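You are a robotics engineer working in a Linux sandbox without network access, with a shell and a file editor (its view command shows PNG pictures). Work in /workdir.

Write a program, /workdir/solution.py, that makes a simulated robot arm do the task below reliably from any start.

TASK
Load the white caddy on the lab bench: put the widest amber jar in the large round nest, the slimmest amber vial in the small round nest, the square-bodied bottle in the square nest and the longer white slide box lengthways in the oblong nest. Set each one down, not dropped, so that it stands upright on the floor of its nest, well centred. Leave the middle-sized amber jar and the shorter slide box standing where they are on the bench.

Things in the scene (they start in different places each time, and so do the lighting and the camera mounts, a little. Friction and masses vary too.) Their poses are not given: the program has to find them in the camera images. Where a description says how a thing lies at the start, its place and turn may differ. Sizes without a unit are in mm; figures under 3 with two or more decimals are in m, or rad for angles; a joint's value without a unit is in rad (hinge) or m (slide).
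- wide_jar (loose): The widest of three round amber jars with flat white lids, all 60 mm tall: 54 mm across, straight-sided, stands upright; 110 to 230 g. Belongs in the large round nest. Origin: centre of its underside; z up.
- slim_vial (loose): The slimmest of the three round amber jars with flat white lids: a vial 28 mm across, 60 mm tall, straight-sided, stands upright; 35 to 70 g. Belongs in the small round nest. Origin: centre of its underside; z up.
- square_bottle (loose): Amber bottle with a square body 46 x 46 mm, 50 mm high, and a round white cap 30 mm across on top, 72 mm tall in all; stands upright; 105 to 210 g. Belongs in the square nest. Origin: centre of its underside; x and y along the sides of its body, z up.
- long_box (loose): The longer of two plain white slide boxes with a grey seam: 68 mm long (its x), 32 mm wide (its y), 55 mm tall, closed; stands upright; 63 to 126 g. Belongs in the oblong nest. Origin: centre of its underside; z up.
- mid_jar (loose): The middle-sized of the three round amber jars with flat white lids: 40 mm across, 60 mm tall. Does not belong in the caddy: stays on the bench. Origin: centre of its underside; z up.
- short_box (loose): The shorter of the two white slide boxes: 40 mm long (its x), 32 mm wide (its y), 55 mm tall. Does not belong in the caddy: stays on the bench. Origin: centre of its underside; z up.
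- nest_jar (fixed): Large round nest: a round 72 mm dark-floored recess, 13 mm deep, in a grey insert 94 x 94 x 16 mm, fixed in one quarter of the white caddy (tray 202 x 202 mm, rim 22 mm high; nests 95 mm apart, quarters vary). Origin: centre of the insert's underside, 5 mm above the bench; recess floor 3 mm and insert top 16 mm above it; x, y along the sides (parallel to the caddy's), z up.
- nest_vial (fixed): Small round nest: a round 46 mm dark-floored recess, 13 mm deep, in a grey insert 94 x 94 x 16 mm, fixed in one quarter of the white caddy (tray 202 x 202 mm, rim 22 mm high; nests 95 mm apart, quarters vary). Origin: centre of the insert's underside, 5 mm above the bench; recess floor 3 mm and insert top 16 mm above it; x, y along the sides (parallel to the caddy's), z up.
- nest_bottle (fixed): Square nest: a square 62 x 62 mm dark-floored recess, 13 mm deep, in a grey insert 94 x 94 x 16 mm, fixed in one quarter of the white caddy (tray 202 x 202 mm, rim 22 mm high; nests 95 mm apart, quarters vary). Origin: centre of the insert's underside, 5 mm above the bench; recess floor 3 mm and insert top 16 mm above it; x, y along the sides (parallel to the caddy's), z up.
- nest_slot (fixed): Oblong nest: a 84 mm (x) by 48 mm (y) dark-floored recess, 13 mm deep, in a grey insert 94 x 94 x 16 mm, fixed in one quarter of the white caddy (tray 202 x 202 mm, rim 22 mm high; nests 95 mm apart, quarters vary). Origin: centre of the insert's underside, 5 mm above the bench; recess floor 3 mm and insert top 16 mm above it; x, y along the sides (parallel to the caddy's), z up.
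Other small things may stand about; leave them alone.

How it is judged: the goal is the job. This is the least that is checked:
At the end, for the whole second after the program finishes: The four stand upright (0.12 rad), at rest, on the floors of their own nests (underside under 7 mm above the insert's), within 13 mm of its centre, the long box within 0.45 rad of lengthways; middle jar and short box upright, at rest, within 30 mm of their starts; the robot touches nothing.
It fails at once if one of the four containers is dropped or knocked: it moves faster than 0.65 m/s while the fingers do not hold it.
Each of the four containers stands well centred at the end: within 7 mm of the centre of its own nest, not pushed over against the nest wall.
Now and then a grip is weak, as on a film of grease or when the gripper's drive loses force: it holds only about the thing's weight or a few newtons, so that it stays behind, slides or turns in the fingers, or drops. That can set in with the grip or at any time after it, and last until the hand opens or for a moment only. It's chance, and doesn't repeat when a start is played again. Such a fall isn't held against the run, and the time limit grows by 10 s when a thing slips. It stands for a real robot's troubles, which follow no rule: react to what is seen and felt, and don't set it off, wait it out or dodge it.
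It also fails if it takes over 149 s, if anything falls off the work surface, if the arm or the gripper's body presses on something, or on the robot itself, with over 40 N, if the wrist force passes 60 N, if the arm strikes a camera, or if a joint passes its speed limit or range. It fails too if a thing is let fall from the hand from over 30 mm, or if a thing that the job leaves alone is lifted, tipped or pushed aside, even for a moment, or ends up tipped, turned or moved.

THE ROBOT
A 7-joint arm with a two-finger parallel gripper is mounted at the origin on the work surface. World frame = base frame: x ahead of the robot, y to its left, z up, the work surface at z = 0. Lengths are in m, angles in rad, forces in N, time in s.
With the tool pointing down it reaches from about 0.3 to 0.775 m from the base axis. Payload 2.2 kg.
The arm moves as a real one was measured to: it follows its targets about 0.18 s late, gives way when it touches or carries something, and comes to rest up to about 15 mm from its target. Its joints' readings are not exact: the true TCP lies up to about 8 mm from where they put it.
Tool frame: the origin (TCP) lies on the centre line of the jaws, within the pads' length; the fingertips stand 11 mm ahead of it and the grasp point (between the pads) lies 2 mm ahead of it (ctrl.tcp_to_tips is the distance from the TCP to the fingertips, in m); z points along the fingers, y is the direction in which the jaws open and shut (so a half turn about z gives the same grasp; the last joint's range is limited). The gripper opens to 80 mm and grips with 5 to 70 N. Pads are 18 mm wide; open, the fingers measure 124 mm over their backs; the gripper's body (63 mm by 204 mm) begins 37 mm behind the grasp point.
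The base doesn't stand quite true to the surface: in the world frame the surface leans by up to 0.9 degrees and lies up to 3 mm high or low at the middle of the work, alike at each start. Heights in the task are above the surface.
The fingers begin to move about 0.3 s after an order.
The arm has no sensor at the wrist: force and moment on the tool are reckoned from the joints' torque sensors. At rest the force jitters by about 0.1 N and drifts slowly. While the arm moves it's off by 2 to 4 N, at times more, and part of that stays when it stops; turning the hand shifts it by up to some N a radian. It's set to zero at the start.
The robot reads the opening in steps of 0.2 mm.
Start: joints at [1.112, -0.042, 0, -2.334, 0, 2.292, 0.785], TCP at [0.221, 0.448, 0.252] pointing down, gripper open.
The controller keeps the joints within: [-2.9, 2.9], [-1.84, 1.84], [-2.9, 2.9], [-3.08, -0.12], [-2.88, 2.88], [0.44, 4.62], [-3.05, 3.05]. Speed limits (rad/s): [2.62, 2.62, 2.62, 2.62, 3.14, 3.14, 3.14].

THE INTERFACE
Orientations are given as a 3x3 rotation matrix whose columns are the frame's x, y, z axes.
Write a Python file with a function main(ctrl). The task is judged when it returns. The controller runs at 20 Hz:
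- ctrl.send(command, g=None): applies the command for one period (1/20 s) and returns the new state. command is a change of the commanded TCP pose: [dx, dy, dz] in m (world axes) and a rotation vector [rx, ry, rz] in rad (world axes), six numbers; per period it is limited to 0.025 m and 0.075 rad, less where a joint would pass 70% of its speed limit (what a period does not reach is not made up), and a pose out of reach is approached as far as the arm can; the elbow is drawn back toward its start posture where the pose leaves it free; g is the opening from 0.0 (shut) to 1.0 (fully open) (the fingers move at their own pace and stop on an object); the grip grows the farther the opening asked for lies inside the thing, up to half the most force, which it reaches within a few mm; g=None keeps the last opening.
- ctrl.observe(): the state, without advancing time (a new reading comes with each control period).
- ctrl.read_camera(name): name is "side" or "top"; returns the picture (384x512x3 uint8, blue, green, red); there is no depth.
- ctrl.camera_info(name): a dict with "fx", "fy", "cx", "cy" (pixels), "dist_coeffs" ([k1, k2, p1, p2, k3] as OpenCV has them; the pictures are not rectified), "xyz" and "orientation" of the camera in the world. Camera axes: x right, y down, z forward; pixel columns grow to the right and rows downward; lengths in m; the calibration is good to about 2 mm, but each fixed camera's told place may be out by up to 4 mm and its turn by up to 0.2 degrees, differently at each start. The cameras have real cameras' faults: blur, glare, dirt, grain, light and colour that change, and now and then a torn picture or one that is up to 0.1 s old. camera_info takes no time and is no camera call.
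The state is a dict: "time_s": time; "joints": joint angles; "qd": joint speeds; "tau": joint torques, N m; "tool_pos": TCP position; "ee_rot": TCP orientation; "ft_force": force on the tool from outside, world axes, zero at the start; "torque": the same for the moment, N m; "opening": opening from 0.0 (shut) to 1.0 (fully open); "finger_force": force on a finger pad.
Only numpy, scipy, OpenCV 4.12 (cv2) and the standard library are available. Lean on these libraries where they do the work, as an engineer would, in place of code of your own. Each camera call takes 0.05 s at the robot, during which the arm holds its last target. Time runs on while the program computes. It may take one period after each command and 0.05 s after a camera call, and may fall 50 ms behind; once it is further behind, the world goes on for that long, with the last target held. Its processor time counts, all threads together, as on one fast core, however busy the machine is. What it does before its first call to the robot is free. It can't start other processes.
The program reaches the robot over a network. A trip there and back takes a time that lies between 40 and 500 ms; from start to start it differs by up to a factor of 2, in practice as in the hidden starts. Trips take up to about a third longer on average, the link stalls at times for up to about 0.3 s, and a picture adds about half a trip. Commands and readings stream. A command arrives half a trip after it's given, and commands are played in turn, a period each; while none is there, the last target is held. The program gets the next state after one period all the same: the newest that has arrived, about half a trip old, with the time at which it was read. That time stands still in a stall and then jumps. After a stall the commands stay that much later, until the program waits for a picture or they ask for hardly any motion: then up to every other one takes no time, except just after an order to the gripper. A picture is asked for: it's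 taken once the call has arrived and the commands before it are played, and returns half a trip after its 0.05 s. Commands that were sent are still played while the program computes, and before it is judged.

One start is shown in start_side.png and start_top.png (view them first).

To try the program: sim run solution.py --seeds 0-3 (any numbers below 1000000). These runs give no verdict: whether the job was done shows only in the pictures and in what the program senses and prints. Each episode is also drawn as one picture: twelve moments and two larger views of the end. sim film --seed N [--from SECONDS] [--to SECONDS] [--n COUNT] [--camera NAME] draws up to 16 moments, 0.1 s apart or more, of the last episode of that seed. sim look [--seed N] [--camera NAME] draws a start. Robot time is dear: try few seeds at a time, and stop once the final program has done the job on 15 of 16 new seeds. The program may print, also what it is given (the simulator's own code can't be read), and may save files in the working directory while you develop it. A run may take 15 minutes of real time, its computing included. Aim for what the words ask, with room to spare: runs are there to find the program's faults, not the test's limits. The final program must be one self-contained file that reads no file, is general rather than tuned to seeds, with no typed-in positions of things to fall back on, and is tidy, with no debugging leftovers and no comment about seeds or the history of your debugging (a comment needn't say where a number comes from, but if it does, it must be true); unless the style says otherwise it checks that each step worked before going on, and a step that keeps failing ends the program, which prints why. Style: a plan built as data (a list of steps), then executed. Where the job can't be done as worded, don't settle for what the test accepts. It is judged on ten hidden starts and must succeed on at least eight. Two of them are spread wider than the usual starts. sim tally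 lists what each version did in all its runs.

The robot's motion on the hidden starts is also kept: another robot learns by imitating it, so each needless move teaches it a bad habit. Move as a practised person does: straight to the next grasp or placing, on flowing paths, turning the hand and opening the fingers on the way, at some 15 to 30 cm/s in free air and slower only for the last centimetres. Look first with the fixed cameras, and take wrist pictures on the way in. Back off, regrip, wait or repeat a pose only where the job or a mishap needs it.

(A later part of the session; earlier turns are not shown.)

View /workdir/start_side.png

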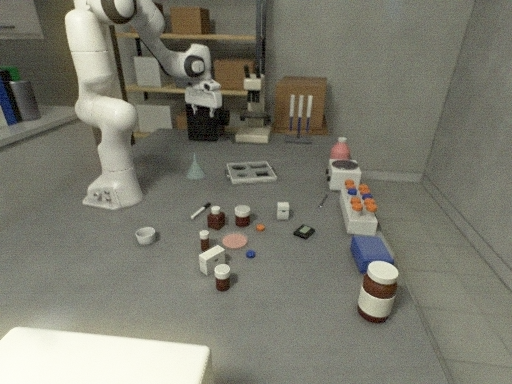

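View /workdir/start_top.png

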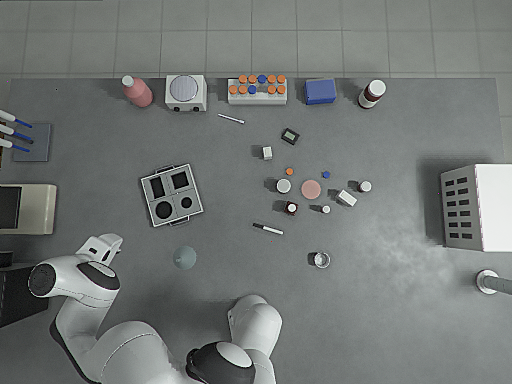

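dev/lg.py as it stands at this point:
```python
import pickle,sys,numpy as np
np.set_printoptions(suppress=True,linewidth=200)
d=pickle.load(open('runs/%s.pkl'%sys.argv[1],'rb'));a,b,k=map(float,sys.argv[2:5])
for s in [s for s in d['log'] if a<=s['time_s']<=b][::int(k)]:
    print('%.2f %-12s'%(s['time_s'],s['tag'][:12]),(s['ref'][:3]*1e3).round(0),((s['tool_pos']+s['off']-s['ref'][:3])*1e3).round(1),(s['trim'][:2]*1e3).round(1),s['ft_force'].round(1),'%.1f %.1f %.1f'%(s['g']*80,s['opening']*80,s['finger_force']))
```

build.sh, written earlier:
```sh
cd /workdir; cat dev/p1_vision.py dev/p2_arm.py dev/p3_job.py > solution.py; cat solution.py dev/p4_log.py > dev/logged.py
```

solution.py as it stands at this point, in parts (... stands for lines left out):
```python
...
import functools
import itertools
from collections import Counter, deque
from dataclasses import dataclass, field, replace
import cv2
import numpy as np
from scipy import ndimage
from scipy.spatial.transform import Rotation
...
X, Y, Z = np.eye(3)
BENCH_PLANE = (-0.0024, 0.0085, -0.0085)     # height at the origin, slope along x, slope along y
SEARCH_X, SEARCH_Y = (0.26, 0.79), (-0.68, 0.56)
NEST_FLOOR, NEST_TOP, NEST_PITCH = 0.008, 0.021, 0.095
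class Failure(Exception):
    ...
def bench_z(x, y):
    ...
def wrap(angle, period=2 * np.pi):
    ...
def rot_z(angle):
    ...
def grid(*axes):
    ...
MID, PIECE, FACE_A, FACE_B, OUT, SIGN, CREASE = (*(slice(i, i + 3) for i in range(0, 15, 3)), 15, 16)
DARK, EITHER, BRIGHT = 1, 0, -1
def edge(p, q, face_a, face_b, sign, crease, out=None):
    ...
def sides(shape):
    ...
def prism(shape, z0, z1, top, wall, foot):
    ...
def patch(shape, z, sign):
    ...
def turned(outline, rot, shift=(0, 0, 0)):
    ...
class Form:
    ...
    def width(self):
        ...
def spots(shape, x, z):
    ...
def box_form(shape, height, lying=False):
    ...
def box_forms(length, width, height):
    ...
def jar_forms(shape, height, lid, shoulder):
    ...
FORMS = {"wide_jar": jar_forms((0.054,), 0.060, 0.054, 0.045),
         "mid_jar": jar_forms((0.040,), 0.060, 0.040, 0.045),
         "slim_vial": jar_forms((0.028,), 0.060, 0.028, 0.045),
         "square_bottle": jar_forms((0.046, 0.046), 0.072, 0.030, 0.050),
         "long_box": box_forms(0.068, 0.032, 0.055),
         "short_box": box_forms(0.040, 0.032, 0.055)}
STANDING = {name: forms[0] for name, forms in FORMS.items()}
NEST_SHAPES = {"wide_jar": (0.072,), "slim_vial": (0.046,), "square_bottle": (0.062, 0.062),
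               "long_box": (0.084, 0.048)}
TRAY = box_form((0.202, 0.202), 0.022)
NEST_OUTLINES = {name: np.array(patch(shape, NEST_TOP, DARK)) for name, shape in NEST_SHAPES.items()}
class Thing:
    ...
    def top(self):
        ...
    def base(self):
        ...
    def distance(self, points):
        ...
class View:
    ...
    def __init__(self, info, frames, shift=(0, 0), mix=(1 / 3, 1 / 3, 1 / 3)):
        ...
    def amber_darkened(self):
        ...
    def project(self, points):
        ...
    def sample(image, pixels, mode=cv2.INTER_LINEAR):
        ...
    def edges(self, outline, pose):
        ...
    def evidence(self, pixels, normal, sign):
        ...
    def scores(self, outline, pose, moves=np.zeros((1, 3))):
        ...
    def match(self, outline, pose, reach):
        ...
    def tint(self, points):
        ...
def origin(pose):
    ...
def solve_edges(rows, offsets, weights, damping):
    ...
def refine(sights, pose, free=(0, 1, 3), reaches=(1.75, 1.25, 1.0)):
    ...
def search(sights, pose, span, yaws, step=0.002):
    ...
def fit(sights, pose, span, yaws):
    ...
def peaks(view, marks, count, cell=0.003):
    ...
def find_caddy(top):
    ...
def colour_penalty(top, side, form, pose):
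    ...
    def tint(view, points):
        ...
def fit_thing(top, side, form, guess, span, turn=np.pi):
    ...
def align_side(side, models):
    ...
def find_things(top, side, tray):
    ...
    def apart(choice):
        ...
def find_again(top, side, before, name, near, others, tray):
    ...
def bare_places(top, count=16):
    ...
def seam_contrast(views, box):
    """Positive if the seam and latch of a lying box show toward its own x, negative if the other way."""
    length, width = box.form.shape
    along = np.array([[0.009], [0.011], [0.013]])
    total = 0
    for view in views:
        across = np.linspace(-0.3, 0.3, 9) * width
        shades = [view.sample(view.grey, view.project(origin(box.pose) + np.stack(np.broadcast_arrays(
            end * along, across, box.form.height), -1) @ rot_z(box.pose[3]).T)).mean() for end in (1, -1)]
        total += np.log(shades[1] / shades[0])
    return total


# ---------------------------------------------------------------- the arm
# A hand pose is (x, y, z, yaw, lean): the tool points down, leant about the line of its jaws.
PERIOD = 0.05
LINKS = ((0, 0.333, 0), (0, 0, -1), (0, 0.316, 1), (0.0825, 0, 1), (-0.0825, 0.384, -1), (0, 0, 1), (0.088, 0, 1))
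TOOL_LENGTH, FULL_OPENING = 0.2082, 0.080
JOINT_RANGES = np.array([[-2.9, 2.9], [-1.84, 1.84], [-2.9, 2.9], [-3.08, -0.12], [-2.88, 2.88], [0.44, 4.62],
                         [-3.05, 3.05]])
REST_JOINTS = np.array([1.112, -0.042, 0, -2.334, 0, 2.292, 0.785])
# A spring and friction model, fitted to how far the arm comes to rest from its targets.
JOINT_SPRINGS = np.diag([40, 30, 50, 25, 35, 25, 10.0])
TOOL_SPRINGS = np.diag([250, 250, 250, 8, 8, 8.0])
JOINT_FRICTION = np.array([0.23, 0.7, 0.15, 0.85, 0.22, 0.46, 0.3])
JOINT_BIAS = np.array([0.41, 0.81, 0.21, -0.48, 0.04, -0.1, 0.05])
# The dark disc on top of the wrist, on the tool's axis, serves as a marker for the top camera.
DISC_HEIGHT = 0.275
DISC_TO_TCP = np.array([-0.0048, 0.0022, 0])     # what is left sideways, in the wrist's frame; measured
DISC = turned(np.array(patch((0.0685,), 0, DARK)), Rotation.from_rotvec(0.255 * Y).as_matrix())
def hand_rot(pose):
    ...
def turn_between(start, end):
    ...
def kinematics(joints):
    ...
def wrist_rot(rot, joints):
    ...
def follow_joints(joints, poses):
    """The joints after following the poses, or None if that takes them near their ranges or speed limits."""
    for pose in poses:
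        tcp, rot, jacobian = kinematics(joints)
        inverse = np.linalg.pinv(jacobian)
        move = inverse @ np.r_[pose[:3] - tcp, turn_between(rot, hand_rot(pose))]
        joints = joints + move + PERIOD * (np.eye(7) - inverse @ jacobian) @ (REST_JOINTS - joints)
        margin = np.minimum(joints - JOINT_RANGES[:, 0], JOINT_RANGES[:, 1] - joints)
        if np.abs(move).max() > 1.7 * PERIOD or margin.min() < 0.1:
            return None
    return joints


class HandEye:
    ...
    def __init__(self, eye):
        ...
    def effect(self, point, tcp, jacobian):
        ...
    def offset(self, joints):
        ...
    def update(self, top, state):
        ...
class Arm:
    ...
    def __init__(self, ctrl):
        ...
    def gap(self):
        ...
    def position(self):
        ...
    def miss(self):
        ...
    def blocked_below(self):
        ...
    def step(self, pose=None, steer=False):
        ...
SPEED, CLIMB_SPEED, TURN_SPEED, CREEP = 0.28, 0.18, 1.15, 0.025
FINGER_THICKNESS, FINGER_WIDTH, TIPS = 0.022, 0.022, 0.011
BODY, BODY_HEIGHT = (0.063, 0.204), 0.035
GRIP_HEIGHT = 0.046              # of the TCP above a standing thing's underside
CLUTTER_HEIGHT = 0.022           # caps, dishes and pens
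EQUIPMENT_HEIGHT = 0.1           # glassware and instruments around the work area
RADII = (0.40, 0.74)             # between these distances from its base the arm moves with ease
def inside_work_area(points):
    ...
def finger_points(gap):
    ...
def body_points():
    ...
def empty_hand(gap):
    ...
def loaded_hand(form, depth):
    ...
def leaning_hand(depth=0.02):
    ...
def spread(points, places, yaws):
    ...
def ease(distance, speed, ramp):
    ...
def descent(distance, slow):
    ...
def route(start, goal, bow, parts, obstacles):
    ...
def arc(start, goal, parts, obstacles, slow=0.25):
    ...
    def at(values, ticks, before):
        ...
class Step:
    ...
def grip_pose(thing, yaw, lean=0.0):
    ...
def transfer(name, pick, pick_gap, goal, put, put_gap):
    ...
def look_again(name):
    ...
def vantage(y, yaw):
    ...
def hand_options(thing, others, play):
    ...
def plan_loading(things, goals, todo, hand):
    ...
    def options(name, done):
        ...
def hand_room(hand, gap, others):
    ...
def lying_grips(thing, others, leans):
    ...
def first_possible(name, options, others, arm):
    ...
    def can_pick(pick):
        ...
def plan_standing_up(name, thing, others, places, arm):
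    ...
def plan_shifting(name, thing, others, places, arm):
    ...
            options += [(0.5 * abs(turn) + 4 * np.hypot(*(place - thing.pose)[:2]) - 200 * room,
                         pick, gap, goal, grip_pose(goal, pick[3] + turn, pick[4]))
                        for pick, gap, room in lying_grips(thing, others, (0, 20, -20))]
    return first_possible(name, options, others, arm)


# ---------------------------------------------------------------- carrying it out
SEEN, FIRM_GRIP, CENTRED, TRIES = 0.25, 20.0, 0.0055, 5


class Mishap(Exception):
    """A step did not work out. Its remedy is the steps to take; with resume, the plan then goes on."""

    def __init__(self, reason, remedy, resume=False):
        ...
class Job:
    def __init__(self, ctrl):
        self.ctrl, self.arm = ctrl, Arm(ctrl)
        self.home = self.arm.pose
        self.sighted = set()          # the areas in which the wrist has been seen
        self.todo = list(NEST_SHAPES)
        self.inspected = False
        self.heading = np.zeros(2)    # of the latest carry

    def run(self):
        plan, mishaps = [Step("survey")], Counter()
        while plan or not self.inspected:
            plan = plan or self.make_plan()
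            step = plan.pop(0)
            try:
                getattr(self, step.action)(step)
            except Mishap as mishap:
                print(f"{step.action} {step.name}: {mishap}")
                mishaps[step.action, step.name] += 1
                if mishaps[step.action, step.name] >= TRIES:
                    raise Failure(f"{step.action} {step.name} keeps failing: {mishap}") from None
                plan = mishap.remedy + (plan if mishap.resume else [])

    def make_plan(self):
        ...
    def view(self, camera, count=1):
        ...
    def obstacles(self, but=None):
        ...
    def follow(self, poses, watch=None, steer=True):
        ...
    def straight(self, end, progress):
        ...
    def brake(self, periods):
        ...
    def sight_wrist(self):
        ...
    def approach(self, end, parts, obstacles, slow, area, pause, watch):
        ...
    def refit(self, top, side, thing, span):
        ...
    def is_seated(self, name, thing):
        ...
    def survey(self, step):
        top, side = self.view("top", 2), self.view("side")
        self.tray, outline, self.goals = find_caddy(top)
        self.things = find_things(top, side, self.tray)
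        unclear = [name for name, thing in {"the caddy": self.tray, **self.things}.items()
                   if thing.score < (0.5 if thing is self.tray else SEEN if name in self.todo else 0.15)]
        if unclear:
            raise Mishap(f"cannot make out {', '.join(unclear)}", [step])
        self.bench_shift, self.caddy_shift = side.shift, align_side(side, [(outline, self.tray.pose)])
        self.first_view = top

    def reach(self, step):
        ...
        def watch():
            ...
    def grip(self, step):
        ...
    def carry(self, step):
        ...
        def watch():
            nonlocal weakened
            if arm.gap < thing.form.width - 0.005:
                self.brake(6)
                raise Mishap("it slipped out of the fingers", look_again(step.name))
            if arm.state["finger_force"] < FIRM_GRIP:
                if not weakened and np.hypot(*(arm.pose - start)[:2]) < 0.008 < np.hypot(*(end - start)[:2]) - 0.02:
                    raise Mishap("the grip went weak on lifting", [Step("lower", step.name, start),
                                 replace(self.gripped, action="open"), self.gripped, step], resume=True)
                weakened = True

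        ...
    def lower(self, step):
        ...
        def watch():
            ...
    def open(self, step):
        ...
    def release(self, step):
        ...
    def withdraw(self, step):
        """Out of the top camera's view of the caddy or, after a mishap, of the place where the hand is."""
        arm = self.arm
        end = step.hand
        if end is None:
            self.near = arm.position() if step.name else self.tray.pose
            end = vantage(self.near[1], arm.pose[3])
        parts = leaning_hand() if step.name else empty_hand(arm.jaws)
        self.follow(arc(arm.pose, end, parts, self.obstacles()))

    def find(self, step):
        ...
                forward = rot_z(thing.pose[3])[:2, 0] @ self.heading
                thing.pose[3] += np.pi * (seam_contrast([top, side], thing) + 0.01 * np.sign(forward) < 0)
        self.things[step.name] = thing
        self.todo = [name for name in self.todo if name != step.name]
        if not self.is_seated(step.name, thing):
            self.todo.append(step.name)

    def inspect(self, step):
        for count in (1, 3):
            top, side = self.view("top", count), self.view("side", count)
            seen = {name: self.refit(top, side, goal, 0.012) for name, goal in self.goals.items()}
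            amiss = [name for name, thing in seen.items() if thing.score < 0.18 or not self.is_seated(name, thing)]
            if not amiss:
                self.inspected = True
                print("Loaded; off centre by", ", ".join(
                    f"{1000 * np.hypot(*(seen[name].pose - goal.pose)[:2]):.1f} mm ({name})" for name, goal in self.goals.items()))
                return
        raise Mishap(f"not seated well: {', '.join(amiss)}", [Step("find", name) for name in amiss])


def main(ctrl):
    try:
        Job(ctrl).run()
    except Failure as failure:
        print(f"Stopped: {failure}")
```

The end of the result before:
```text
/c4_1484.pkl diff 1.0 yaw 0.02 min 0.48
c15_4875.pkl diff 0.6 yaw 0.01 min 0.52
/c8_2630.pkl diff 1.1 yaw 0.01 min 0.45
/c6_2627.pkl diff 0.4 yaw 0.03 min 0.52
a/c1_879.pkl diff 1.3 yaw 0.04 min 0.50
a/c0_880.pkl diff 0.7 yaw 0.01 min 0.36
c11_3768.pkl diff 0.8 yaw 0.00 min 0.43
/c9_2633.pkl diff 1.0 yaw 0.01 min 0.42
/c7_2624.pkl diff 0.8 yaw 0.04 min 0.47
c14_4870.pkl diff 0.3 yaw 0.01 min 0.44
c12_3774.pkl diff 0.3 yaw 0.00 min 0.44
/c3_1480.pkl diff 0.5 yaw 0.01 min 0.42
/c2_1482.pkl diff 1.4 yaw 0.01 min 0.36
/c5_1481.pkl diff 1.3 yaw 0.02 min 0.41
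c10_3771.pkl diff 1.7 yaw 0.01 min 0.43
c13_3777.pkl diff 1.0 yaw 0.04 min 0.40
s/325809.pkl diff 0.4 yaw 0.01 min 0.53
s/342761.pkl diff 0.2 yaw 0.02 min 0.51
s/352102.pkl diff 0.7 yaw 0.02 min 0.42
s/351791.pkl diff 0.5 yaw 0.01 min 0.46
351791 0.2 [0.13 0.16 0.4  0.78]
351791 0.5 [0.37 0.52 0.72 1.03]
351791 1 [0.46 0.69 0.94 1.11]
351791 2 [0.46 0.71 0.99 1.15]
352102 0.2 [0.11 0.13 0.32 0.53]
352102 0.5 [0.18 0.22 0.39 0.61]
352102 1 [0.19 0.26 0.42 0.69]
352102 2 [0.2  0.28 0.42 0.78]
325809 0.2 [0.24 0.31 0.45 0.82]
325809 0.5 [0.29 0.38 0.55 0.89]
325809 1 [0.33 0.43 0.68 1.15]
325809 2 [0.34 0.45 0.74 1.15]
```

```bash
cd /workdir; cat > dev/ns.py <<'E'
import sys;sys.path[:0]=['.','dev']
import solution as A,pickle,numpy as np
np.set_printoptions(suppress=True,precision=2)
for k in('351791','352102','325809'):
  L=pickle.load(open('runs/%s.pkl'%k,'rb'))['log'];ii=[i for i,l in enumerate(L) if abs(l['ref'][4])>.01];a,b=ii[0]-5,ii[-1]
  print(k,'range',np.min([l['joints'] for l in L],0),np.max([l['joints'] for l in L],0))
  for w in([0,0,1,0,0,0,0],[0,0,1,0,1,0,0]):
   for g in(.5,1,2):
    q=L[a]['joints'];E=[]
    for i in range(a,b):
        tcp,rot,J=A.kinematics(q);P=np.linalg.pinv(J);q=q+P@np.r_[L[i]['ref'][:3]-tcp,A.turn_between(rot,A.hand_rot(L[i]['ref']))]-.05*g*(np.eye(7)-P@J)@(q*w);E.append(np.abs(q-L[i+6]['joints']).max())
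    print(k,w,g,np.percentile(E,[25,50,75,100]))
E
OPENBLAS_NUM_THREADS=1 python3 dev/ns.py
```

```text
351791 range [-0.46 -1.35 -2.23 -2.69 -1.12  1.78 -1.01] [ 2.89  0.82  0.17 -1.27  0.68  2.71  3.03]
351791 [0, 0, 1, 0, 0, 0, 0] 0.5 [0.12 0.23 0.82 2.05]
351791 [0, 0, 1, 0, 0, 0, 0] 1 [0.11 0.21 0.9  2.09]
351791 [0, 0, 1, 0, 0, 0, 0] 2 [0.1  0.2  0.95 2.09]
351791 [0, 0, 1, 0, 1, 0, 0] 0.5 [0.02 0.09 0.77 1.89]
351791 [0, 0, 1, 0, 1, 0, 0] 1 [0.05 0.1  0.74 1.91]
351791 [0, 0, 1, 0, 1, 0, 0] 2 [0.09 0.18 0.66 1.99]
352102 range [-0.66 -0.16 -0.44 -2.66 -0.61  2.07 -1.81] [ 1.11  0.75  0.56 -1.72  1.25  2.93  2.73]
352102 [0, 0, 1, 0, 0, 0, 0] 0.5 [0.03 0.12 0.17 0.28]
352102 [0, 0, 1, 0, 0, 0, 0] 1 [0.04 0.14 0.22 0.36]
352102 [0, 0, 1, 0, 0, 0, 0] 2 [0.05 0.16 0.23 0.4 ]
352102 [0, 0, 1, 0, 1, 0, 0] 0.5 [0.02 0.03 0.04 0.13]
352102 [0, 0, 1, 0, 1, 0, 0] 1 [0.02 0.05 0.09 0.19]
352102 [0, 0, 1, 0, 1, 0, 0] 2 [0.04 0.08 0.14 0.43]
325809 range [-0.74 -0.19 -0.55 -2.81 -1.96  2.02 -2.32] [ 1.11  0.77  0.56 -1.67  1.34  3.06  0.79]
325809 [0, 0, 1, 0, 0, 0, 0] 0.5 [0.08 0.15 0.2  0.28]
325809 [0, 0, 1, 0, 0, 0, 0] 1 [0.05 0.12 0.19 0.28]
325809 [0, 0, 1, 0, 0, 0, 0] 2 [0.05 0.12 0.2  0.3 ]
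325809 [0, 0, 1, 0, 1, 0, 0] 0.5 [0.04 0.05 0.07 0.19]
325809 [0, 0, 1, 0, 1, 0, 0] 1 [0.05 0.07 0.11 0.2 ]
325809 [0, 0, 1, 0, 1, 0, 0] 2 [0.07 0.11 0.21 0.37]
```

```bash
cd /workdir; python3 - <<'E'
p='dev/p2_arm.py';s=open(p).read()
s=s.replace("REST_JOINTS = np.array([1.112, -0.042, 0, -2.334, 0, 2.292, 0.785])\n","ELBOW_PULL = np.array([0, 0, 0.5, 0, 0.5, 0, 0])     # rate at which the controller draws joints back to zero\n")
s=s.replace("joints + move + PERIOD * (np.eye(7) - inverse @ jacobian) @ (REST_JOINTS - joints)","joints + move - PERIOD * (np.eye(7) - inverse @ jacobian) @ (ELBOW_PULL * joints)")
s=s.replace("margin.min() < 0.1:","margin.min() < 0.2 or abs(joints[2]) > 1:").replace("or None if that takes them near their ranges or speed limits","or None if they near a limit or the elbow swings far out")
open(p,'w').write(s)
p='dev/p3_job.py';s=open(p).read()
s=s.replace('''                if not weakened and np.hypot(*(arm.pose - start)[:2]) < 0.008 < np.hypot(*(end - start)[:2]) - 0.02:
                    raise Mishap("the grip went weak on lifting", [Step("lower", step.name, start),
                                 replace(self.gripped, action="open"), self.gripped, step], resume=True)
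''','''                if np.hypot(*(arm.pose - start)[:2]) < 0.008 and np.hypot(*self.heading) > 0.03:
                    regrip = [Step("lower", step.name, start), replace(self.gripped, action="open"), self.gripped]
                    raise Mishap("the grip went weak on lifting", regrip + [step], resume=True)
''')
s=s.replace('''        parts = leaning_hand() if step.name else empty_hand(arm.jaws)
        self.follow(arc(arm.pose, end, parts, self.obstacles()))
''','''        parts, obstacles = empty_hand(arm.jaws), self.obstacles()
        if step.name:         # it may be standing right under the hand
            parts = leaning_hand()
            obstacles.append(Thing(STANDING[step.name], np.r_[arm.pose[:2], NEST_FLOOR, 0]))
        self.follow(arc(arm.pose, end, parts, obstacles))
''')
a=s.index("    def inspect(");b=s.index("def main")
s=s[:a]+'''    def inspect(self, step):
        """See that all four stand in the middle of their nests."""
        for count in (1, 3):
            top, side = self.view("top", count), self.view("side", count)
            seen = {name: self.refit(top, side, goal, 0.012) for name, goal in self.goals.items()}
            unseen = [name for name, thing in seen.items() if thing.score < FAINT]
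            self.todo = [name for name in seen if name in unseen or not self.is_seated(name, seen[name])]
            if not self.todo:
                self.inspected = True
                print("Loaded; mm off centre:", ", ".join(
                    f"{name} {1000 * np.hypot(*(seen[name].pose - goal.pose)[:2]):.1f}" for name, goal in self.goals.items()))
                return
        self.things.update({name: seen[name] for name in self.todo if name not in unseen})
        doubtful = [name for name in self.todo if seen[name].score < 0.4]
        raise Mishap(f"not seated well: {', '.join(self.todo)}", [Step("find", name) for name in doubtful])


'''+s[b:]
s=s.replace("SEEN, FIRM_GRIP, CENTRED, TRIES = 0.25, 20.0, 0.0055, 5","SEEN, FAINT = 0.25, 0.15         # scores needed to act on a sighting, and to confirm what is expected\nFIRM_GRIP = 20.0                 # finger force; a sound grip gives about 35 N\nCENTRED = 0.005                  # farther off than this, a container is set down again\nTRIES = 5")
s=s.replace("SEEN if name in self.todo else 0.15","SEEN if name in self.todo else FAINT")
s=s.replace('''        self.heading = np.zeros(2)    # of the latest carry
''','''        self.heading = np.zeros(2)    # of the latest carry
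        self.near = None              # where to look for a container that got away
        self.gripped = None           # the latest grip step
        self.held = None              # the held container's base in the hand's frame
''')
s=s.replace('print(f"{step.action} {step.name}: {mishap}")','what = f"{step.action} {step.name}".strip()\n                print(f"{what}: {mishap}")').replace("mishaps[step.action, step.name]","mishaps[what]").replace('f"{step.action} {step.name} keeps','f"{what} keeps')
open(p,'w').write(s)
E
sh dev/build.sh; awk 'length>120{print FILENAME": "FNR": "length}' solution.py; sed -n '/^class Job/,$p' solution.py; mv runs/* old/; sim run dev/dropped.py --seeds 24-27 | grep -v drawn
```

```text
solution.py: 662: 123
solution.py: 842: 122
solution.py: 1061: 126
solution.py: 1079: 124
solution.py: 1142: 126
class Job:
    def __init__(self, ctrl):
        self.ctrl, self.arm = ctrl, Arm(ctrl)
        self.home = self.arm.pose
        self.sighted = set()          # the areas in which the wrist has been seen
        self.todo = list(NEST_SHAPES)
        self.inspected = False
        self.heading = np.zeros(2)    # of the latest carry
        self.near = None              # where to look for a container that got away
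        self.gripped = None           # the latest grip step
        self.held = None              # the held container's base in the hand's frame

    def run(self):
        plan, mishaps = [Step("survey")], Counter()
        while plan or not self.inspected:
            plan = plan or self.make_plan()
            step = plan.pop(0)
            try:
                getattr(self, step.action)(step)
            except Mishap as mishap:
                what = f"{step.action} {step.name}".strip()
                print(f"{what}: {mishap}")
                mishaps[what] += 1
                if mishaps[what] >= TRIES:
                    raise Failure(f"{what} keeps failing: {mishap}") from None
                plan = mishap.remedy + (plan if mishap.resume else [])

    def make_plan(self):
        lying = [name for name in self.todo if self.things[name].form.lying]
        standing = [name for name in self.todo if name not in lying]
        for name, planner in itertools.product(lying, (plan_standing_up, plan_shifting)):
            thing, others = self.things[name], self.obstacles(name)
            places = [place for place in [thing.pose] * int(thing.pose[2] == 0) + bare_places(self.first_view)
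                      if all(other.distance(place[:2]) > 0.045 for other in others)]
            if steps := planner(name, thing, others, places, self.arm):
                return steps
        if not lying:
            return plan_loading(self.things, self.goals, standing, self.arm.pose) + [Step("withdraw"), Step("inspect")]
        # Loading the others may make room, as long as their nests are not covered.
        standing = [name for name in standing
                    if all(self.things[other].distance(self.goals[name].pose[:2]) > 0.06 for other in lying)]
        if not standing:
            raise Failure(f"{lying[0]} has fallen over where the hand cannot take it")
        return plan_loading(self.things, self.goals, standing, self.arm.pose)

    # ---- helpers
    def view(self, camera, count=1):
        return View(self.ctrl.camera_info(camera), [self.ctrl.read_camera(camera) for _ in range(count)])

    def obstacles(self, but=None):
        return [thing for name, thing in self.things.items() if name != but] + [self.tray]

    def follow(self, poses, watch=None, steer=True):
        for pose in poses:
            self.arm.step(pose, steer)
            if watch:
                watch()

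    def straight(self, end, progress):
        return self.arm.pose + progress[:, None] * (end - self.arm.pose)

    def brake(self, periods):
        velocity = self.arm.pose - self.arm.past[-2][0]
        velocity[2] = max(velocity[2], 0)
        self.follow(self.arm.pose + np.cumsum(np.linspace(1, 0, periods + 1)[1:])[:, None] * velocity)

    def sight_wrist(self):
        top = self.view("top")
        self.arm.state = self.ctrl.observe()
        return self.arm.hand_eye.update(top, self.arm.state)

    def approach(self, end, parts, obstacles, slow, area, pause, watch):
        """Go to a pose. With a pause height, stop that far above it to see where the wrist really is."""
        above = end + [0, 0, pause, 0, 0]
        self.follow(arc(self.arm.pose, above, parts, obstacles, 0.25 if pause else slow), watch)
        if pause:
            self.follow([above] * 8, watch)
            if self.sight_wrist() or self.sight_wrist():
                self.sighted.add(area)
            self.follow(self.straight(end, descent(pause, slow)), watch)

    def refit(self, top, side, thing, span):
        side.shift = self.caddy_shift if thing.pose[2] > 0 else self.bench_shift
        return fit_thing(top, side, thing.form, thing.pose, span, 0.3)

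    def is_seated(self, name, thing):
        goal = self.goals[name]
        return (thing.form is goal.form and thing.pose[2] == NEST_FLOOR
                and np.hypot(*(thing.pose - goal.pose)[:2]) < CENTRED
                and (name != "long_box" or abs(wrap(thing.pose[3] - goal.pose[3], np.pi)) < 0.25))

    # ---- steps
    def survey(self, step):
        top, side = self.view("top", 2), self.view("side")
        self.tray, outline, self.goals = find_caddy(top)
        self.things = find_things(top, side, self.tray)
        unclear = [name for name, thing in {"the caddy": self.tray, **self.things}.items()
                   if thing.score < (0.5 if thing is self.tray else SEEN if name in self.todo else FAINT)]
        if unclear:
            raise Mishap(f"cannot make out {', '.join(unclear)}", [step])
        self.bench_shift, self.caddy_shift = side.shift, align_side(side, [(outline, self.tray.pose)])
        self.first_view = top

    def reach(self, step):
        arm, thing = self.arm, self.things[step.name]
        start, force = arm.pose, arm.state["ft_force"][2]

        def watch():
            if arm.pose[2] > start[2] + 0.03 or np.hypot(*(arm.pose - start)[:2]) > 0.02:
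                arm.jaws = step.gap
            if arm.state["ft_force"][2] > max(force, 0) + 12:
                raise Mishap("the hand came down on something", look_again(step.name))

        parts = leaning_hand() if thing.form.lying else empty_hand(max(step.gap, arm.jaws))
        unsure = "bench" not in self.sighted or step.gap < thing.form.width + 0.02 or thing.form.lying
        pause = max(0.05, thing.top + 0.035 - step.hand[2]) if unsure else 0
        self.approach(step.hand, parts, self.obstacles(), 0.1, "bench", pause, watch)
        self.follow([step.hand] * 2, watch)

    def grip(self, step):
        arm, thing = self.arm, self.things[step.name]
        arm.jaws = thing.form.width - 0.012
        self.follow([arm.pose] * 6, steer=False)
        self.sight_wrist()
        for _ in range(30):
            arm.step()
            if arm.state["finger_force"] > FIRM_GRIP and abs(arm.gap - thing.form.width) < 0.004:
                break
        else:
            if abs(arm.gap - thing.form.width) < 0.004:
                raise Mishap("the grip is weak", [replace(step, action="open"), step], resume=True)
            raise Mishap("the fingers did not close on it", [replace(step, action="open")] + look_again(step.name))
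        self.held = (thing.base - arm.position()) @ hand_rot(arm.pose) * [1, 0, 1]      # the jaws centre it
        self.gripped = step

    def carry(self, step):
        arm, thing, start = self.arm, self.things[step.name], self.arm.pose
        end = np.r_[step.goal.base - hand_rot(step.hand) @ self.held, step.hand[3:]]
        in_nest = step.goal is self.goals[step.name]
        weakened, self.heading = False, (end - start)[:2]

        def watch():
            nonlocal weakened
            if arm.gap < thing.form.width - 0.005:
                self.brake(6)
                raise Mishap("it slipped out of the fingers", look_again(step.name))
            if arm.state["finger_force"] < FIRM_GRIP:
                if np.hypot(*(arm.pose - start)[:2]) < 0.008 and np.hypot(*self.heading) > 0.03:
                    regrip = [Step("lower", step.name, start), replace(self.gripped, action="open"), self.gripped]
                    raise Mishap("the grip went weak on lifting", regrip + [step], resume=True)
                weakened = True

        parts = leaning_hand(0.05) if thing.form.lying else loaded_hand(thing.form, self.held[2])
        pause = 0.024 if in_nest and "caddy" not in self.sighted else 0
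        self.approach(end + [0, 0, 0.004 + 0.008 * thing.form.lying, 0, 0], parts, self.obstacles(step.name),
                      0.04, "caddy", pause, watch)
        for _ in range(30):
            if arm.miss() < 0.0025:
                break
            self.follow([arm.pose], watch)
        for count in itertools.count():
            self.follow([arm.pose - [0, 0, 0.014 * PERIOD, 0, 0]], watch, steer=count < 6)
            early = arm.position()[2] - end[2]
            if arm.blocked_below() or (weakened and early < -0.002):
                break
            if arm.pose[2] < end[2] - 0.03:
                raise Failure(f"found nothing to set {step.name} down on")
        if in_nest and early > 0.009 and not weakened and thing.pose[2] == 0:
            self.sighted.discard("caddy")
            back = [Step("carry", step.name, start, goal=thing), Step("release", step.name, gap=self.gripped.gap, goal=thing)]
            raise Mishap("it does not go down into its nest", back + look_again(step.name))

    def lower(self, step):
        """Back down to where it was picked up."""
        def watch():
            if self.arm.gap < self.things[step.name].form.width - 0.005:
                raise Mishap("it slipped out of the fingers", look_again(step.name))

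        self.brake(3)
        self.follow(self.straight(step.hand, descent(self.arm.pose[2] - step.hand[2], 0.1)), watch)
        self.follow([step.hand] * 2, watch)

    def open(self, step):
        arm = self.arm
        arm.jaws = step.gap
        for _ in range(50):
            arm.step()
            if arm.gap > min(self.things[step.name].form.width + 0.003, step.gap - 0.002) and arm.state["finger_force"] < 1:
                return
        raise Mishap("the fingers do not open", [step], resume=True)

    def release(self, step):
        arm = self.arm
        arm.jaws = step.gap
        eased = np.r_[arm.pose[:2], arm.position()[2] - 0.002, arm.pose[3:]]
        self.follow(self.straight(eased, np.linspace(0.2, 1, 5)), steer=False)
        self.open(step)
        self.things[step.name] = step.goal
        if step.goal is self.goals[step.name] and step.name in self.todo:
            self.todo.remove(step.name)

    def withdraw(self, step):
        """Out of the top camera's view of the caddy or, after a mishap, of the place where the hand is."""
        arm = self.arm
        end = step.hand
        if end is None:
            self.near = arm.position() if step.name else self.tray.pose
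            end = vantage(self.near[1], arm.pose[3])
        parts, obstacles = empty_hand(arm.jaws), self.obstacles()
        if step.name:         # it may be standing right under the hand
            parts = leaning_hand()
            obstacles.append(Thing(STANDING[step.name], np.r_[arm.pose[:2], NEST_FLOOR, 0]))
        self.follow(arc(arm.pose, end, parts, obstacles))

    def find(self, step):
        """Look for a container after a mishap, and for whatever it may have pushed."""
        self.follow([self.arm.pose] * 4)
        top, side = self.view("top", 2), self.view("side")
        for name in self.todo:
            again = self.refit(top, side, self.things[name], 0.02)
            if name != step.name and again.score > 0.8 * self.things[name].score:
                self.things[name] = again
        side.shift = self.bench_shift
        others = [thing for name, thing in self.things.items() if name != step.name]
        thing = find_again(top, side, self.first_view, step.name, self.near, others, self.tray)
        if thing is None or thing.score < SEEN:
            raise Mishap("cannot see it", [Step("withdraw", step.name, self.home), step])
        if thing.form.lying:
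            again = self.refit(self.view("top"), side, thing, 0.012)
            if np.hypot(*(again.pose - thing.pose)[:2]) > 0.004:
                raise Mishap("it is still rolling", [step])
            if thing.form.amber is None:
                # A box most often topples forward, which decides if its seam does not show.
                forward = rot_z(thing.pose[3])[:2, 0] @ self.heading
                thing.pose[3] += np.pi * (seam_contrast([top, side], thing) + 0.01 * np.sign(forward) < 0)
        self.things[step.name] = thing
        self.todo = [name for name in self.todo if name != step.name]
        if not self.is_seated(step.name, thing):
            self.todo.append(step.name)

    def inspect(self, step):
        """See that all four stand in the middle of their nests."""
        for count in (1, 3):
            top, side = self.view("top", count), self.view("side", count)
            seen = {name: self.refit(top, side, goal, 0.012) for name, goal in self.goals.items()}
            unseen = [name for name, thing in seen.items() if thing.score < FAINT]
            self.todo = [name for name in seen if name in unseen or not self.is_seated(name, seen[name])]
            if not self.todo:
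                self.inspected = True
                print("Loaded; mm off centre:", ", ".join(
                    f"{name} {1000 * np.hypot(*(seen[name].pose - goal.pose)[:2]):.1f}" for name, goal in self.goals.items()))
                return
        self.things.update({name: seen[name] for name in self.todo if name not in unseen})
        doubtful = [name for name in self.todo if seen[name].score < 0.4]
        raise Mishap(f"not seated well: {', '.join(self.todo)}", [Step("find", name) for name in doubtful])


def main(ctrl):
    try:
        Job(ctrl).run()
    except Failure as failure:
        print(f"Stopped: {failure}")
seed 24: ran (88.03 s, 2.83 s of it while the program computed)
  peaks (forces smoothed over 0.04 s; joint_speed as a share of its limit): {'wrist_N': 8.57, 'joint_speed': 0.54}
  printed:
    log 342813
    inject wide_jar 0.49
    carry wide_jar: it slipped out of the fingers
      found (True, (0.06, 0.054), array([0.555, 0.004, 0.   , 0.485]), np.float64(0.45)) 12.1
    carry slim_vial: it does not go down into its nest
      found (False, (0.028,), array([0.534, 0.037, 0.   , 0.   ]), np.float64(0.24)) 46.2
    find slim_vial: cannot see it
      found (False, (0.028,), array([0.534, 0.037, 0.   , 0.   ]), np.float64(0.25)) 48.9
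      found (False, (0.054,), array([ 0.6  , -0.063,  0.   ,  0.   ]), np.float64(0.54)) 75.6
    Loaded; mm off centre: wide_jar 1.2, slim_vial 1.9, square_bottle 0.9, long_box 1.2
    scores 0.60 0.26 0.67 0.53
    WEAK 1 (9.35, 'carry wide_jar', 3.3) (9.35, 'carry wide_jar', 3.3)
seed 25: ran (66.05 s, 2.28 s of it while the program computed)
  peaks (forces smoothed over 0.04 s; joint_speed as a share of its limit): {'wrist_N': 10.2, 'joint_speed': 0.41}
  printed:
    log 327895
    inject square_bottle 0.42
    carry square_bottle: it slipped out of the fingers
      found (True, (0.072, 0.046), array([ 0.436, -0.161,  0.   ,  3.847]), np.float64(0.29)) 21.4
      found (False, (0.046, 0.046), array([ 0.575, -0.355,  0.   ,  0.699]), np.float64(0.55)) 37.3
    Loaded; mm off centre: wide_jar 0.6, slim_vial 3.3, square_bottle 4.4, long_box 0.9
    scores 0.56 0.65 0.65 0.58
    WEAK 1 (18.9667, 'carry square_bottle', 16.9) (18.9667, 'carry square_bottle', 16.9)
seed 26: ran (73.26 s, 2.43 s of it while the program computed)
  peaks (forces smoothed over 0.04 s; joint_speed as a share of its limit): {'wrist_N': 11.02, 'joint_speed': 0.39}
  printed:
    log 358110
    inject square_bottle 0.7
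    carry square_bottle: it slipped out of the fingers
      found (True, (0.072, 0.046), array([0.568, 0.073, 0.   , 3.382]), np.float64(0.59)) 41.2
      found (False, (0.046, 0.046), array([0.511, 0.003, 0.   , 0.167]), np.float64(0.65)) 58.4
    carry square_bottle: the grip went weak on lifting
    Loaded; mm off centre: wide_jar 0.3, slim_vial 1.0, square_bottle 1.2, long_box 1.3
    scores 0.56 0.46 0.49 0.51
    WEAK 70 (63.0667, 'carry square_bottle', 11.1) (68.6333, 'carry square_bottle', 20.4)
seed 27: ran (41.92 s, 1.47 s of it while the program computed)
  peaks (forces smoothed over 0.04 s; joint_speed as a share of its limit): {'wrist_N': 10.75, 'joint_speed': 0.27}
  printed:
    log 329896
    inject wide_jar 0.21
    carry wide_jar: it slipped out of the fingers
      found (True, (0.06, 0.054), array([0.759, 0.05 , 0.   , 5.029]), np.float64(0.34)) 11.5
    Stopped: wide_jar has fallen over where the hand cannot take it
    scores
    WEAK 1 (9.325, 'carry wide_jar', 0.7) (9.325, 'carry wide_jar', 0.7)
4 run
```

```bash
cd /workdir; wc -l dev/p[123]*.py; grep -nE "^(def|class) " solution.py | awk -F'[ (:]' '{print $3}' | sort | uniq -d; python3 - <<'E'
import sys;sys.path.insert(0,'.')
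from solution import *
import pickle
d=pickle.load(open('runs/342813.pkl','rb'));P=d['pics'];ii=[2]+[i for i in range(4,len(P)) if P[i][0]=='side'];print([P[i][2]['time_s'] for i in ii]);T=[]
for i in ii:
    r=[]
    for j in(i-1,i):
        v=View(d['info'][P[j][0]],[P[j][1]]);q=np.round(v.project(np.array([.54,.09,.02])));r.append(cv2.resize(cv2.getRectSubPix(P[j][1],(130,60),tuple(q+.5)),None,fx=5,fy=5,interpolation=cv2.INTER_CUBIC))
    T.append(np.hstack(r))
cv2.imwrite('dev/z.png',np.vstack(T))
E
python3 dev/lg.py 342813 34 41 4
```

View /workdir/dev/z.png

```text
  460 dev/p1_vision.py
  268 dev/p2_arm.py
  425 dev/p3_job.py
 1153 total
[0.55, 12.6167, 46.8917, 49.625, 76.375, 86.575]
34.03 reach slim_v [534.  39. 110.] [-0.2 50.2  0. ] [ 0.1 -0. ] [-1.1 -0.7 -0.2] 36.0 36.0 0.0
34.23 reach slim_v [535.  28.  98.] [ 1.1 16.2 12.5] [ 0.1 -0. ] [-0.9 -2.9  0.2] 36.0 36.0 0.0
34.42 reach slim_v [535.  28.  98.] [-0.7 -0.2  8.5] [ 0.1 -0. ] [ 0.5 -1.6  0.1] 36.0 36.0 0.0
34.63 reach slim_v [535.  28.  98.] [-2.4 -1.   0.6] [ 0.1 -0. ] [ 0.3 -2.2 -0.3] 36.0 36.0 0.0
35.09 reach slim_v [535.  28.  88.] [-2.5 -0.9  9.5] [1.9 0.8] [-1.2 -1.2  0.2] 36.0 36.0 0.0
35.28 reach slim_v [535.  28.  71.] [-2.2 -0.9 23. ] [2.3 0.9] [-1.  -1.7  1.1] 36.0 36.0 0.0
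35.48 reach slim_v [535.  28.  58.] [-3.5 -0.4 19.5] [3.3 1.1] [ 0.6 -0.5  0. ] 36.0 36.0 0.0
35.68 reach slim_v [535.  28.  49.] [-3.3  0.2 11.9] [5.  1.1] [-0.4 -1.6 -0.4] 36.0 36.0 0.0
35.89 grip slim_vi [535.  28.  48.] [-0.1  1.3  4.3] [5.  0.9] [-0.4 -1.7  0.6] 16.0 36.0 0.4
36.09 grip slim_vi [535.  28.  48.] [1.6 1.6 1.2] [5.  0.9] [-0.7 -0.6  0.5] 16.0 36.0 0.3
36.48 carry slim_v [535.  28.  49.] [2.4 1.7 0.6] [4.  0.2] [-0.3 -1.2 -0.2] 16.0 26.1 34.6
36.68 carry slim_v [535.  28.  66.] [  2.4   1.7 -16.6] [ 3.1 -0.4] [-0.3 -1.2 -0.3] 16.0 26.1 34.6
36.88 carry slim_v [535.  28.  99.] [  4.1   1.7 -43.4] [ 2.2 -0.8] [-0.9 -2.  -2.5] 16.0 26.1 34.6
37.08 carry slim_v [536.  29. 123.] [  6.4   0.3 -35.1] [ 0.4 -1. ] [ 0.1 -0.7 -1. ] 16.0 26.1 34.6
37.28 carry slim_v [544.  43. 125.] [ -1.9 -13.8  -2.8] [ 0.3 -0.7] [-1.2 -1.4 -0.2] 16.0 26.1 34.6
37.48 carry slim_v [562.  77. 125.] [-19.3 -41.2   4. ] [ 0.1 -0.3] [-0.3 -3.   0.1] 16.0 26.1 34.6
37.67 carry slim_v [583. 126. 125.] [-29.6 -59.8   3.2] [ 0.  -0.1] [-1.6 -2.3 -0.7] 16.0 26.1 34.6
37.88 carry slim_v [599. 177. 125.] [-25.5 -60.3   3.2] [ 0. -0.] [-0.2 -2.2 -0.5] 16.0 26.1 34.6
38.08 carry slim_v [610. 229. 123.] [-19.9 -59.1   4.1] [ 0. -0.] [-0.7 -1.7 -0.2] 16.0 26.1 34.6
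38.28 carry slim_v [615. 268. 109.] [-13.2 -46.1  16.7] [ 0. -0.] [-0.4 -1.4 -0.5] 16.0 26.1 34.6
38.48 carry slim_v [617. 284.  96.] [ -8.5 -19.   18. ] [ 0. -0.] [-0.8  0.  -0.5] 16.0 26.1 34.6
38.67 carry slim_v [617. 285.  85.] [-6.5 -0.1 12.5] [ 0. -0.] [-1.  -0.1 -0.7] 16.0 26.1 34.6
38.88 carry slim_v [617. 285.  75.] [-4.2  1.8  9.2] [ 0. -0.] [-0.3 -0.7 -0.1] 16.0 26.1 34.6
39.08 carry slim_v [617. 285.  67.] [-2.9  0.7  7.7] [ 2.3 -0.8] [-0.9 -0.8  0.2] 16.0 26.1 34.6
39.28 carry slim_v [617. 285.  61.] [-1.4 -0.1  7.9] [ 2.4 -0.6] [-1.8 -1.9  2.9] 16.0 26.1 34.6
39.48 carry slim_v [617. 285.  58.] [-1.  -0.1 11.1] [ 2.7 -0.6] [-2.9 -2.7  6.5] 16.0 26.1 34.6
39.67 carry slim_v [617. 285.  68.] [-0.9 -0.2  0.1] [ 3.2 -0.6] [-3.4 -2.5  7. ] 16.0 26.1 34.6
39.88 carry slim_v [617. 282. 100.] [  0.    3.5 -30.3] [ 2.8 -0.4] [-0.6 -1.2 -0.3] 16.0 26.1 34.6
40.08 carry slim_v [615. 260. 123.] [  4.7  24.  -36. ] [ 1.6 -0.2] [-0.5 -0.7 -1.9] 16.0 26.1 34.6
40.28 carry slim_v [608. 217. 125.] [14.4 54.1 -7. ] [ 0.6 -0.1] [-0.1  0.4  0.6] 16.0 26.1 34.6
40.48 carry slim_v [595. 165. 125.] [22.6 65.8  1.6] [ 0.2 -0. ] [-0.3 -0.1  0.2] 16.0 26.1 34.6
40.68 carry slim_v [578. 114. 125.] [29.9 58.3 -3.5] [ 0.1 -0. ] [ 0.4 -2.3 -0.6] 16.0 26.1 34.6
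40.88 carry slim_v [557.  67. 125.] [33.9 51.5 -5.2] [ 0. -0.] [ 0.3 -2.2 -1.3] 16.0 26.1 34.6
```

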